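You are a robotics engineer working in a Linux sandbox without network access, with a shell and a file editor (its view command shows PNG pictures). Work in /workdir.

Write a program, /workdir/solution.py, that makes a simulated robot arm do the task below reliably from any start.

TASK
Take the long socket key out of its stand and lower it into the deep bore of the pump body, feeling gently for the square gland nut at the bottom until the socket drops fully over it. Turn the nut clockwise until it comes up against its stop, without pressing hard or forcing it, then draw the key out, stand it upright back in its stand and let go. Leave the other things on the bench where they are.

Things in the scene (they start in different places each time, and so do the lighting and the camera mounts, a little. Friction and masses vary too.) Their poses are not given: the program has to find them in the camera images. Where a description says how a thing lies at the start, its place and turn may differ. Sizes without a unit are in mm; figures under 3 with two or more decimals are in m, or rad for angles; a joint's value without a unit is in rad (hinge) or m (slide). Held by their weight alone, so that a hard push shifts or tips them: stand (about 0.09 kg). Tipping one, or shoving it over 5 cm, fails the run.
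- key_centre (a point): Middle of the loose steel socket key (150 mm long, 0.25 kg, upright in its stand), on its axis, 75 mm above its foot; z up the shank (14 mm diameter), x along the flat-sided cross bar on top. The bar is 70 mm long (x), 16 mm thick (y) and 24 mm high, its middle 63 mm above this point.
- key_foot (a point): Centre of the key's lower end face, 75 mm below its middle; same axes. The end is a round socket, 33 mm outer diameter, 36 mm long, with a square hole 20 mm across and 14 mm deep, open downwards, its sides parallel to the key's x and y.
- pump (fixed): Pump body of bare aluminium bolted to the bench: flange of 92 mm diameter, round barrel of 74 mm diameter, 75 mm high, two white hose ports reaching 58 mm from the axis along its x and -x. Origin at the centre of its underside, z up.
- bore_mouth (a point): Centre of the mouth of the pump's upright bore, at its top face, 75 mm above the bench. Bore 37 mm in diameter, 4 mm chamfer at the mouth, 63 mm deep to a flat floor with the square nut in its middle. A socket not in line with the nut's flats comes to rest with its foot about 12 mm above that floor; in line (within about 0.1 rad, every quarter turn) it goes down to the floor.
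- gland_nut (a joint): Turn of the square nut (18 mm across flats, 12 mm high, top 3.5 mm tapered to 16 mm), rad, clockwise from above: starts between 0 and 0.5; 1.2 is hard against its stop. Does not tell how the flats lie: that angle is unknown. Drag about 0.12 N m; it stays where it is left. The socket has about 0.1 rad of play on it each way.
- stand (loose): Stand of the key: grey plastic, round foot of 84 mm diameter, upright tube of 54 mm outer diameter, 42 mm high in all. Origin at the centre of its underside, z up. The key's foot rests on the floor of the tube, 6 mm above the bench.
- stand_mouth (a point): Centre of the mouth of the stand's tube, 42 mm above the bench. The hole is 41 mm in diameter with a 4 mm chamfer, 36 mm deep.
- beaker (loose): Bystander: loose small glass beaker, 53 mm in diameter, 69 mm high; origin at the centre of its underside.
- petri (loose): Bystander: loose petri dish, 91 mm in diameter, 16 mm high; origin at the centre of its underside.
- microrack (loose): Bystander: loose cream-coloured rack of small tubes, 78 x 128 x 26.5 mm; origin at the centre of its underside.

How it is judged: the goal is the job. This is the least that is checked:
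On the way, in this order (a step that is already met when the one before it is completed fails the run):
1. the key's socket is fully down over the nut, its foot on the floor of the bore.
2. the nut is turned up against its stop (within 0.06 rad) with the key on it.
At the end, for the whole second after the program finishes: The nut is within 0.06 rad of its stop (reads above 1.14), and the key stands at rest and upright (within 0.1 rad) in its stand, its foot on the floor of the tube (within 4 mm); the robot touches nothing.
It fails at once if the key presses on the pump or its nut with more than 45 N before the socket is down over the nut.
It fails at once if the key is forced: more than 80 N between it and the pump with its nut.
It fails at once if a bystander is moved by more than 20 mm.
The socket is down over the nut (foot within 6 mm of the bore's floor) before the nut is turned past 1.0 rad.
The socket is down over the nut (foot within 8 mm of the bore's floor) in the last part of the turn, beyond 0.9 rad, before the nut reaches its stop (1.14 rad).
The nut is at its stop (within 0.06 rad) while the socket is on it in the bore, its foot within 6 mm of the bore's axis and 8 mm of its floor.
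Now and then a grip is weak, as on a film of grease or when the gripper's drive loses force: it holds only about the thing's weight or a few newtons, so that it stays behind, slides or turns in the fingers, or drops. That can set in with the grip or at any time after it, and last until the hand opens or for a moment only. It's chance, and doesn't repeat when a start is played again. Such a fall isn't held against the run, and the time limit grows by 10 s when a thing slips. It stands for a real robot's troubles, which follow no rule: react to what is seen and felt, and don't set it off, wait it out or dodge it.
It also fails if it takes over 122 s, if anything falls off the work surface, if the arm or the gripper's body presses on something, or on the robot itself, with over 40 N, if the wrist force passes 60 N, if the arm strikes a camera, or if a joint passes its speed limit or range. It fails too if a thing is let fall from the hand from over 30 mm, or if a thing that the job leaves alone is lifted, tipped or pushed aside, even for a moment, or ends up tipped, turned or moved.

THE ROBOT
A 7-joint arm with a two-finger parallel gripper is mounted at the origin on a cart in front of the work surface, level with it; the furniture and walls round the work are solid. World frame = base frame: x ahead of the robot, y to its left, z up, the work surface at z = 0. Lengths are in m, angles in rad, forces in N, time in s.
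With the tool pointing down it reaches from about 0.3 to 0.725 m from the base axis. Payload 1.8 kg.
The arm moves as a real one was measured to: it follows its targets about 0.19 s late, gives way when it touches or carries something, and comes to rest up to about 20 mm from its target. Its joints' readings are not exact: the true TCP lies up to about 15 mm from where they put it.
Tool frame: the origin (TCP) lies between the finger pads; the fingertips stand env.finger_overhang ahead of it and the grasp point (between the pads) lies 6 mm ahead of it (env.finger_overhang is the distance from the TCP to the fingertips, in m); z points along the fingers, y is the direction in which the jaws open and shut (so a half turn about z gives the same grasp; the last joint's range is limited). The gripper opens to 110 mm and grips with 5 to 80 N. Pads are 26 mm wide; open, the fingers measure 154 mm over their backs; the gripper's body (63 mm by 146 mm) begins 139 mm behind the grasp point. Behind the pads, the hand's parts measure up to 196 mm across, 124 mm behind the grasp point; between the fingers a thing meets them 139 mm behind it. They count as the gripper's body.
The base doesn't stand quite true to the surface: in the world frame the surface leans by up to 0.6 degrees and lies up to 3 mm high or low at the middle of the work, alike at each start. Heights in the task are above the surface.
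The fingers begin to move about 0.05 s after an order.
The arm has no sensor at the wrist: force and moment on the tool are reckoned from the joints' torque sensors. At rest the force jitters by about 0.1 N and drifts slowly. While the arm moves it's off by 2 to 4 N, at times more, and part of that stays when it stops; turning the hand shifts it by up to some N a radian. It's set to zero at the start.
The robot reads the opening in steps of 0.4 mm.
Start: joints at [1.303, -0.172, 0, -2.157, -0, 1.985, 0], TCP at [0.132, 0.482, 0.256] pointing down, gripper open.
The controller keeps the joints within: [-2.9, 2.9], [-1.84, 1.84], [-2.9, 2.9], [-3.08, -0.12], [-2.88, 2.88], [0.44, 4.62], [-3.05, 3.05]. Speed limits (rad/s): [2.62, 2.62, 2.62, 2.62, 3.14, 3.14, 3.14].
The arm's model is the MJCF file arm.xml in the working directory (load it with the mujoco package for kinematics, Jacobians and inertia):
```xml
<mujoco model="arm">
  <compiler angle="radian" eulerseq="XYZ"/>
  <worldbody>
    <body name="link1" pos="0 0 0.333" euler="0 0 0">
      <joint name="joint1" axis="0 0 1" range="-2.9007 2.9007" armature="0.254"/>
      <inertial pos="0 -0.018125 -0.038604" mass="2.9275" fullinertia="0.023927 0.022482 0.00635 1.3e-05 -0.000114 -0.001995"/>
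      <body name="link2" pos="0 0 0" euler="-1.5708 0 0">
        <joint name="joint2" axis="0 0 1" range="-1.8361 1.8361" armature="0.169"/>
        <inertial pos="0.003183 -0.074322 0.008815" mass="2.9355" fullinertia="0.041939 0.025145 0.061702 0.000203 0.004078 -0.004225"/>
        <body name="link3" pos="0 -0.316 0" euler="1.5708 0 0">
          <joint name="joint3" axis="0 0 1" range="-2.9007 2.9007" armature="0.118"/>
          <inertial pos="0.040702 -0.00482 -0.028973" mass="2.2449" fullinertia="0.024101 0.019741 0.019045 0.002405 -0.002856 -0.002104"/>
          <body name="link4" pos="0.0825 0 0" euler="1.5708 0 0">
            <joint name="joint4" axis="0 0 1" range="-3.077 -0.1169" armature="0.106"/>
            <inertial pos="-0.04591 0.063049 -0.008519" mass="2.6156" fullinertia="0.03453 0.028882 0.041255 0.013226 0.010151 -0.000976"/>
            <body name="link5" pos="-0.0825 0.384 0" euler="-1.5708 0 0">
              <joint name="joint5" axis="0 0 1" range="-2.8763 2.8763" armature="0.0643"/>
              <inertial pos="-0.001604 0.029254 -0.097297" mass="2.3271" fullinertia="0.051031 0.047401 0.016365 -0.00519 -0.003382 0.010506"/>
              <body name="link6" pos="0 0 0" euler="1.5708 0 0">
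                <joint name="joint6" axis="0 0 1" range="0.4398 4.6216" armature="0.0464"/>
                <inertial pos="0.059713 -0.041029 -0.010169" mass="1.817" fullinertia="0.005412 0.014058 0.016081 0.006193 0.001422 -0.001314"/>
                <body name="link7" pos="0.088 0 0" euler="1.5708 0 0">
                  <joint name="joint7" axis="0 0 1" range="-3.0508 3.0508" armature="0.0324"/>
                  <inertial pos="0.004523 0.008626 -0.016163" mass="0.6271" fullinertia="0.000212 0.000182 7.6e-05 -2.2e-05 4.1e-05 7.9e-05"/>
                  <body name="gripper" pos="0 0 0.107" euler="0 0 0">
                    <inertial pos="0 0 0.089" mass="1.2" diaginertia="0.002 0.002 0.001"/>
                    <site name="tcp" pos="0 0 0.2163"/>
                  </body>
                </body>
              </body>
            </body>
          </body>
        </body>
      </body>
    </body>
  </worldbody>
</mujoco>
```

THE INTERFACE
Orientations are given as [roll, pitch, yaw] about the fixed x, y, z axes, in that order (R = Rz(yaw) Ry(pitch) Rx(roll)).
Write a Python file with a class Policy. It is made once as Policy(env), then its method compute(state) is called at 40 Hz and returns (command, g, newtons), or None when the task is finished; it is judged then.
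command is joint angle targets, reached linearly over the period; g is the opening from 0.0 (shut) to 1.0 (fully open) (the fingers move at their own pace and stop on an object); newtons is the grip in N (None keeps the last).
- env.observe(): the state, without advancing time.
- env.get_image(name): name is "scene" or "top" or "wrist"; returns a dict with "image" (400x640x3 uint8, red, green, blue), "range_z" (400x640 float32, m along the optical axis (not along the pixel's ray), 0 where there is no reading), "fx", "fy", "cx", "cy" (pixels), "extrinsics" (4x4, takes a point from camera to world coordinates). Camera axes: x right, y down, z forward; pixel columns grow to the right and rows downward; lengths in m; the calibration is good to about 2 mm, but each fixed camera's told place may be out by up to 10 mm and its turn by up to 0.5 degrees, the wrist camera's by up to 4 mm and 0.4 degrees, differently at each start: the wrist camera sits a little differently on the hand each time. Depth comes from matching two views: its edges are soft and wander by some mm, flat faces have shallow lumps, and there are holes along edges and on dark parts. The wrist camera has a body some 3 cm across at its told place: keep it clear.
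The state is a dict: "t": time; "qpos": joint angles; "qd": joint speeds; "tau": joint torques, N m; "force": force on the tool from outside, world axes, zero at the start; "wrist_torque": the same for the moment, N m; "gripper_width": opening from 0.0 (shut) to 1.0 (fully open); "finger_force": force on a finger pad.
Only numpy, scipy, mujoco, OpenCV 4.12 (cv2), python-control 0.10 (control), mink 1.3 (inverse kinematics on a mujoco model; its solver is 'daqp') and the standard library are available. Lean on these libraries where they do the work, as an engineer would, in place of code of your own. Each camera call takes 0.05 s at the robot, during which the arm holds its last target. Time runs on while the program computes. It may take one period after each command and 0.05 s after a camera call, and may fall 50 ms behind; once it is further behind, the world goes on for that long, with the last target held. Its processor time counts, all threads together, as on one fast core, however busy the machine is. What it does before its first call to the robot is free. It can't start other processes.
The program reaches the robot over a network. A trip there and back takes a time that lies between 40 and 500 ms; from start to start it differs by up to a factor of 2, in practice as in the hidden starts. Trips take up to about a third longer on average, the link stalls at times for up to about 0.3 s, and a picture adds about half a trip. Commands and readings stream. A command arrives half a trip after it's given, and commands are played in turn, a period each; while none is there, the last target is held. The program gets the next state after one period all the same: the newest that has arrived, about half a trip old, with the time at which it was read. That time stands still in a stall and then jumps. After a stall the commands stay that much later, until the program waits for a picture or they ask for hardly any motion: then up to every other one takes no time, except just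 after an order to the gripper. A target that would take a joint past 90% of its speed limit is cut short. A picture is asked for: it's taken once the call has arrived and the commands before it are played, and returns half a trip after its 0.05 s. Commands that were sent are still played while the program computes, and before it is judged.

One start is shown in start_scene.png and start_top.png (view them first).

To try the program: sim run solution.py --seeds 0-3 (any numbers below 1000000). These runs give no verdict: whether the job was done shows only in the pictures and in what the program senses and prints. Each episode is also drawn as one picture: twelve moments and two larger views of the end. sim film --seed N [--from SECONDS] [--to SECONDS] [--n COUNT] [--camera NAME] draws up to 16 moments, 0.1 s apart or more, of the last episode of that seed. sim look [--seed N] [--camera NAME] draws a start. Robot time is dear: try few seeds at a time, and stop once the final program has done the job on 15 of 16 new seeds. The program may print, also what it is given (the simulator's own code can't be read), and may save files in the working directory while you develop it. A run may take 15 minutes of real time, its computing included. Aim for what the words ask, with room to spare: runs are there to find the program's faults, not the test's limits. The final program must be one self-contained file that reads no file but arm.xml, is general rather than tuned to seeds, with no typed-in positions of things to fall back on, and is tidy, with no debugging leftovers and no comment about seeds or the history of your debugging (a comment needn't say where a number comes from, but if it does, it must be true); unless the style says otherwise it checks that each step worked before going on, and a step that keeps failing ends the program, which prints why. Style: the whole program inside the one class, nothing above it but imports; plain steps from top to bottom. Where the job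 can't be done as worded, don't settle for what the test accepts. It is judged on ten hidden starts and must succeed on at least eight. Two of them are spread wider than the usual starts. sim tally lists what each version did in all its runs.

View /workdir/start_scene.png

View /workdir/start_top.png

```bash
cd /workdir; ls -la; cat arm.xml | head -5; sim --help; sim run --help; nproc; python -V; python -c "import matplotlib"
```

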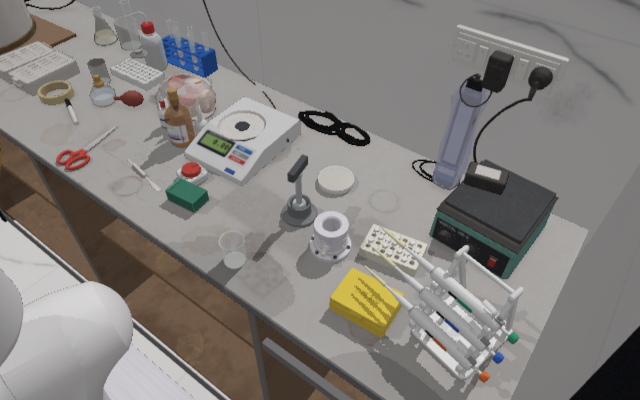

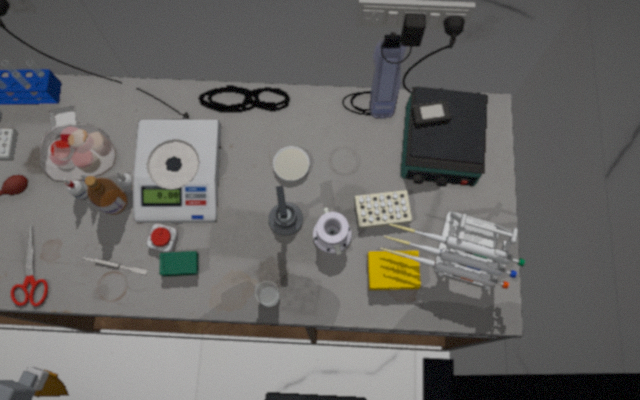

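```text
total 728
drwxr-xr-x  3 agent agent   4096 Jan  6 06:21 .
drwxr-xr-x 23 root  root    4096 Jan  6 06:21 ..
-rw-r--r--  1 agent agent   2519 Jan  1  1970 arm.xml
drwxr-xr-x  2 agent agent   4096 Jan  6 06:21 pics
-rw-r--r--  1 agent agent 320235 Jan  1  1970 start_scene.png
-rw-r--r--  1 agent agent 403119 Jan  1  1970 start_top.png
<mujoco model="arm">
  <compiler angle="radian" eulerseq="XYZ"/>
  <worldbody>
    <body name="link1" pos="0 0 0.333" euler="0 0 0">
      <joint name="joint1" axis="0 0 1" range="-2.9007 2.9007" armature="0.254"/>
usage: sim [-h] {run,look,film,tally} ...

positional arguments:
  {run,look,film,tally}

options:
  -h, --help            show this help message and exit
usage: sim run [-h] [--seeds SEEDS] [--film] program

positional arguments:
  program

options:
  -h, --help     show this help message and exit
  --seeds SEEDS
  --film
4
Python 3.13.15
```

```bash
cd /workdir; sim look --help; sim film --help; for s in 1 2 3 4 5 6; do sim look --seed $s --camera top; done; sim look --seed 1 --camera wrist; ls pics
```

```text
usage: sim look [-h] [--seed SEED] [--camera CAMERA]

options:
  -h, --help       show this help message and exit
  --seed SEED
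  --camera CAMERA
usage: sim film [-h] [--seed SEED] [--from START] [--to STOP] [--n N]
                [--camera CAMERA]

options:
  -h, --help       show this help message and exit
  --seed SEED
  --from START
  --to STOP
  --n N
  --camera CAMERA
picture: /workdir/pics/look_1.png
picture: /workdir/pics/look_2.png
picture: /workdir/pics/look_3.png
picture: /workdir/pics/look_4.png
picture: /workdir/pics/look_5.png
picture: /workdir/pics/look_6.png
picture: /workdir/pics/look_7.png
look_1.png
look_2.png
look_3.png
look_4.png
look_5.png
look_6.png
look_7.png
```

```bash
cd /workdir; python -c "
import cv2,numpy as np
im=[cv2.imread(f'pics/look_{i}.png') for i in range(1,8)]
print([i.shape for i in im])
cv2.imwrite('m.png',np.vstack([np.hstack(im[i:i+2]) for i in (0,2,4)]))"
```

View /workdir/m.png

View /workdir/pics/look_7.png

```text
[(400, 640, 3), (400, 640, 3), (400, 640, 3), (400, 640, 3), (400, 640, 3), (400, 640, 3), (400, 640, 3)]
```

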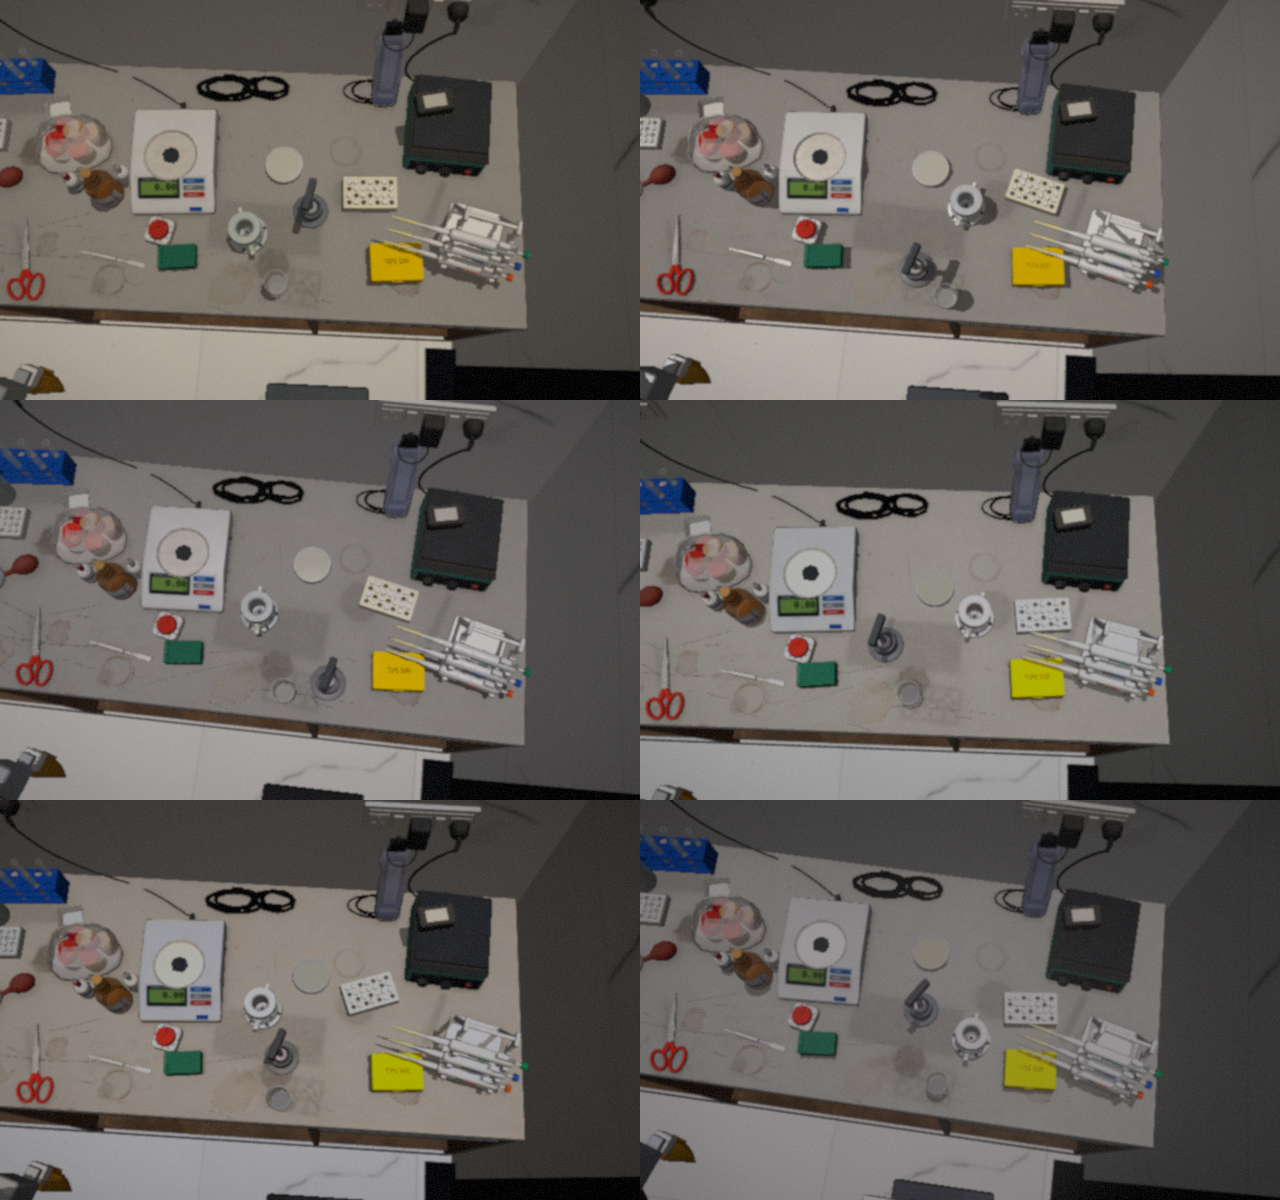

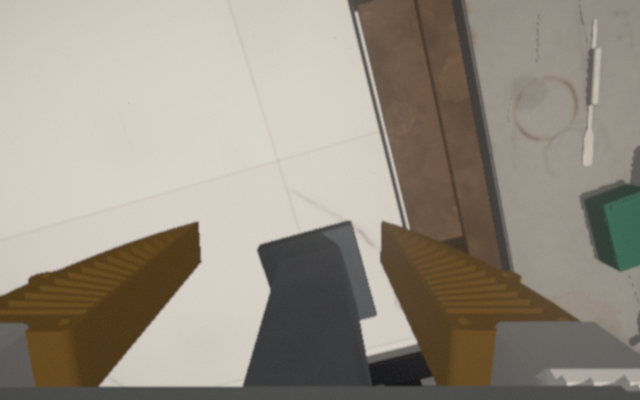

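```bash
cd /workdir; mkdir -p d; cat > probe.py <<'E'
import numpy as np, mujoco, pickle, time
from scipy.spatial.transform import Rotation as Rot
class Policy:
    def __init__(s, env):
        s.env=env; s.m=mujoco.MjModel.from_xml_path('arm.xml'); s.d=mujoco.MjData(s.m)
        s.gen=s.run(); s.log=[]; s.ims=[]
    def fk(s,q):
        s.d.qpos[:]=q; mujoco.mj_kinematics(s.m,s.d); mujoco.mj_comPos(s.m,s.d)
        return s.d.site_xpos[0].copy(), s.d.site_xmat[0].reshape(3,3).copy()
    def ik(s,p,R,q):
        q=q.copy()
        for i in range(30):
            a,B=s.fk(q); J=np.zeros((6,7)); mujoco.mj_jacSite(s.m,s.d,J[:3],J[3:],0)
            e=np.r_[p-a,Rot.from_matrix(R@B.T).as_rotvec()]
            J[:,2]=0
            q+=np.linalg.lstsq(J,e,rcond=None)[0]*min(1,0.2/max(np.linalg.norm(e),1e-9))
            if np.linalg.norm(e)<1e-6:break
        return q
    def compute(s,st):
        s.st=st
        r=next(s.gen,None)
        s.log.append((st,s.q.copy()))
        if r is None:
            pickle.dump((s.log,s.ims),open(f'd/probe_{time.time_ns()}.pk','wb'))
        return r
    def go(s,q,T):
        q0=s.q.copy(); n=int(T*40)
        for i in range(1,n+1):
            u=i/n; s.q=q0+(q-q0)*(10*u**3-15*u**4+6*u**5); yield s.q,s.g,20
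    def snap(s,n):
        t=s.st['t']; im=s.env.get_image(n); o=s.env.observe(); s.ims.append((n,im,o)); print(n,t,o['t'],im.keys())
    def run(s):
        s.q=np.array(s.st['qpos']); s.g=1.0
        print(s.st,s.env.finger_overhang,s.fk(s.q))
        for n in ('top','scene','wrist'): s.snap(n)
        R=lambda y:Rot.from_euler('xyz',[np.pi,0,y]).as_matrix()
        for p,y,T,g in (([.45,0,.32],0,2.5,1),([.45,0,.24],0,1,1),([.45,0,.24],1.2,1.5,1),([.45,0,.24],-1.2,2,.15),([.55,.05,.24],0,2,.15),([.55,.05,.25],0,1,.15),([.555,.05,.25],0,1,.15),([.555,.055,.25],0,1,.15)):
            s.g=g
            yield from s.go(s.ik(np.array(p),R(y),s.q),T)
            yield from s.go(s.q,1.2)
            print(p,s.fk(s.st['qpos'])[0].round(4),(s.st['qpos']-s.q).round(4),np.round(s.st['force'],2),np.round(s.st['wrist_torque'],2))
            s.snap('wrist')
        s.snap('scene'); s.snap('top')
E
time sim run probe.py --seeds 1-2
```

```text
seed 1: ran (27.96 s)
  peaks (forces smoothed over 0.04 s; joint_speed as a share of its limit): {'wrist_N': 1.17, 'joint_speed': 0.66}
  printed:
    {'t': 0.0, 'qpos': array([ 1.30300552e+00, -1.69667445e-01,  6.08215279e-06, -2.15667687e+00,
            9.14636061e-06,  1.98535565e+00, -1.37813781e-05]), 'qd': array([-0.00069477, -0.00013714,  0.00075694,  0.00088253,  0.00056181,
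            0.00055373,  0.00034226]), 'tau': array([ -0.0294365 , -27.28289127,  -0.17913846,  25.26333838,
             0.75129809,   2.66499038,   0.05113596]), 'force': array([0., 0., 0.]), 'wrist_torque': array([ 0.00414208, -0.00947688,  0.00280383]), 'finger_force': 0.0, 'gripper_width': 0.9999004524886879} 0.025 (array([0.13228983, 0.48217556, 0.25515354]), array([[ 2.64584553e-01,  9.64362385e-01, -4.51644730e-04],
           [ 9.64361073e-01, -2.64584938e-01, -1.59097112e-03],
           [-1.65377110e-03, -1.46022139e-05, -9.99998632e-01]]))
    top 0.0 0.2583 dict_keys(['image', 'range_z', 'fx', 'fy', 'cx', 'cy', 'extrinsics'])
    scene 0.0 0.65 dict_keys(['image', 'range_z', 'fx', 'fy', 'cx', 'cy', 'extrinsics'])
    wrist 0.0 1.0333 dict_keys(['image', 'range_z', 'fx', 'fy', 'cx', 'cy', 'extrinsics'])
    [0.45, 0, 0.32] [0.4594 0.0012 0.316 ] [ 0.0152  0.0248 -0.0134  0.012   0.      0.0177 -0.0012] [-6.68  1.87 -1.16] [ 0.07  0.26 -0.  ]
    wrist 4.7417 5.1 dict_keys(['image', 'range_z', 'fx', 'fy', 'cx', 'cy', 'extrinsics'])
    [0.45, 0, 0.24] [0.4476 0.0014 0.2374] [ 0.0152  0.0138 -0.0134  0.011   0.     -0.0175 -0.0012] [-4.86  1.05  1.07] [-0.01 -0.02 -0.03]
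    wrist 7.325 7.7333 dict_keys(['image', 'range_z', 'fx', 'fy', 'cx', 'cy', 'extrinsics'])
    [0.45, 0, 0.24] [0.4477 0.0019 0.2374] [ 0.0152  0.0139 -0.0121  0.011  -0.     -0.0173  0.0163] [-0.53  0.2   1.31] [ 0.01 -0.08  0.05]
    wrist 10.4333 10.825 dict_keys(['image', 'range_z', 'fx', 'fy', 'cx', 'cy', 'extrinsics'])
    [0.45, 0, 0.24] [0.4477 0.0011 0.2374] [ 0.0132  0.0139 -0.0121  0.011   0.     -0.0174 -0.0097] [-7.56  7.12  1.3 ] [ 0.09  0.06 -0.58]
    wrist 14.0417 14.4333 dict_keys(['image', 'range_z', 'fx', 'fy', 'cx', 'cy', 'extrinsics'])
    [0.55, 0.05, 0.24] [0.5471 0.048  0.2363] [-0.0049 -0.0065  0.0018 -0.0176  0.0001  0.011   0.0124] [-7.67  0.57  0.08] [ 0.02  0.17 -0.15]
    wrist 17.6417 18.05 dict_keys(['image', 'range_z', 'fx', 'fy', 'cx', 'cy', 'extrinsics'])
    [0.55, 0.05, 0.25] [0.5527 0.0485 0.2442] [-0.0048 -0.0002  0.0017 -0.0181  0.      0.0304  0.0123] [-5.99 -0.21 -1.26] [ 0.03  0.26 -0.17]
    wrist 20.25 20.6083 dict_keys(['image', 'range_z', 'fx', 'fy', 'cx', 'cy', 'extrinsics'])
    [0.555, 0.05, 0.25] [0.5558 0.0488 0.2457] [-0.004  -0.0084  0.0017 -0.0248  0.      0.0309  0.0128] [-7.09  0.64 -0.19] [ 0.03  0.21 -0.13]
    wrist 22.8083 23.2083 dict_keys(['image', 'range_z', 'fx', 'fy', 'cx', 'cy', 'extrinsics'])
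    [0.555, 0.055, 0.25] [0.5558 0.053  0.2457] [-0.0055 -0.0087  0.0017 -0.0251 -0.      0.0309  0.0039] [-6.75  0.57 -0.16] [ 0.01  0.19 -0.13]
    wrist 25.4 25.7833 dict_keys(['image', 'range_z', 'fx', 'fy', 'cx', 'cy', 'extrinsics'])
    scene 25.4 26.1667 dict_keys(['image', 'range_z', 'fx', 'fy', 'cx', 'cy', 'extrinsics'])
    top 25.4 26.5417 dict_keys(['image', 'range_z', 'fx', 'fy', 'cx', 'cy', 'extrinsics'])
seed 2: ran (29.07 s)
  peaks (forces smoothed over 0.04 s; joint_speed as a share of its limit): {'wrist_N': 1.2, 'joint_speed': 0.66}
  printed:
    {'t': 0.0, 'qpos': array([ 1.30304948e+00, -1.69666327e-01,  2.70872600e-05, -2.15664740e+00,
           -2.63861182e-05,  1.98538185e+00,  7.98405668e-06]), 'qd': array([ 6.64309123e-04,  2.29956146e-04,  3.14926196e-04, -5.84187503e-04,
            4.48228845e-04,  8.42662203e-05,  5.78486319e-05]), 'tau': array([ -0.03063904, -27.29013251,  -0.19092925,  25.25386131,
             0.74643192,   2.66249585,   0.04272624]), 'force': array([0., 0., 0.]), 'wrist_torque': array([ 0.00104317,  0.00544227, -0.00296407]), 'finger_force': 0.0, 'gripper_width': 0.9999004524886879} 0.025 (array([0.13227321, 0.48220114, 0.25516919]), array([[ 2.64529410e-01,  9.64377535e-01, -4.02328195e-04],
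           [ 9.64376292e-01, -2.64529715e-01, -1.54793807e-03],
           [-1.59922447e-03,  2.14793731e-05, -9.99998721e-01]]))
    top 0.0 0.3083 dict_keys(['image', 'range_z', 'fx', 'fy', 'cx', 'cy', 'extrinsics'])
    scene 0.0 0.7417 dict_keys(['image', 'range_z', 'fx', 'fy', 'cx', 'cy', 'extrinsics'])
    wrist 0.0 1.2167 dict_keys(['image', 'range_z', 'fx', 'fy', 'cx', 'cy', 'extrinsics'])
    [0.45, 0, 0.32] [0.4594 0.0012 0.316 ] [ 0.0151  0.0249 -0.0134  0.012   0.      0.0177 -0.0012] [ 0.37 -0.89  1.51] [-0.09  0.01  0.04]
    wrist 4.9333 5.425 dict_keys(['image', 'range_z', 'fx', 'fy', 'cx', 'cy', 'extrinsics'])
    [0.45, 0, 0.24] [0.4476 0.0014 0.2374] [ 0.0151  0.0139 -0.0134  0.0109  0.     -0.0175 -0.0012] [-2.69 -1.32  1.4 ] [-0.06 -0.18 -0.18]
    wrist 7.625 8.1 dict_keys(['image', 'range_z', 'fx', 'fy', 'cx', 'cy', 'extrinsics'])
    [0.45, 0, 0.24] [0.4477 0.0019 0.2374] [ 0.0151  0.0139 -0.0121  0.011  -0.     -0.0173  0.0164] [ 0.22 -1.56 -0.37] [ 0.02 -0.   -0.11]
    wrist 10.8 11.2667 dict_keys(['image', 'range_z', 'fx', 'fy', 'cx', 'cy', 'extrinsics'])
    [0.45, 0, 0.24] [0.4477 0.0011 0.2374] [ 0.0132  0.0139 -0.0121  0.0109 -0.     -0.0173 -0.0096] [-2.2   0.29 -0.7 ] [-0.01 -0.29 -0.06]
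    wrist 14.475 14.975 dict_keys(['image', 'range_z', 'fx', 'fy', 'cx', 'cy', 'extrinsics'])
    [0.55, 0.05, 0.24] [0.5468 0.0479 0.2365] [-0.0051 -0.0079  0.0017 -0.0186  0.0001  0.011   0.0123] [-2.79 -2.16 -0.58] [ 0.15 -0.16 -0.19]
    wrist 18.1667 18.6667 dict_keys(['image', 'range_z', 'fx', 'fy', 'cx', 'cy', 'extrinsics'])
    [0.55, 0.05, 0.25] [0.5524 0.0484 0.2445] [-0.0051 -0.0015  0.0017 -0.0191  0.      0.0304  0.0122] [-3.23 -1.79 -2.45] [ 0.26 -0.14 -0.22]
    wrist 20.8583 21.3417 dict_keys(['image', 'range_z', 'fx', 'fy', 'cx', 'cy', 'extrinsics'])
    [0.555, 0.05, 0.25] [0.5559 0.0487 0.2457] [-0.0043 -0.0083  0.0018 -0.0248  0.      0.0309  0.0126] [-3.48 -2.46  0.02] [ 0.1  -0.15 -0.24]
    wrist 23.5417 24.025 dict_keys(['image', 'range_z', 'fx', 'fy', 'cx', 'cy', 'extrinsics'])
    [0.555, 0.055, 0.25] [0.5559 0.053  0.2457] [-0.0055 -0.0087  0.0017 -0.0251  0.      0.031   0.0037] [-2.32 -2.58 -0.87] [ 0.17 -0.11 -0.17]
    wrist 26.2417 26.7167 dict_keys(['image', 'range_z', 'fx', 'fy', 'cx', 'cy', 'extrinsics'])
    scene 26.2417 27.1917 dict_keys(['image', 'range_z', 'fx', 'fy', 'cx', 'cy', 'extrinsics'])
    top 26.2417 27.6 dict_keys(['image', 'range_z', 'fx', 'fy', 'cx', 'cy', 'extrinsics'])
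seed 1 drawn, picture: /workdir/pics/film_2_1.png
seed 2 drawn, picture: /workdir/pics/film_2_2.png
2 run

real	1m12.928s
user	0m0.070s
sys	0m0.021s
```

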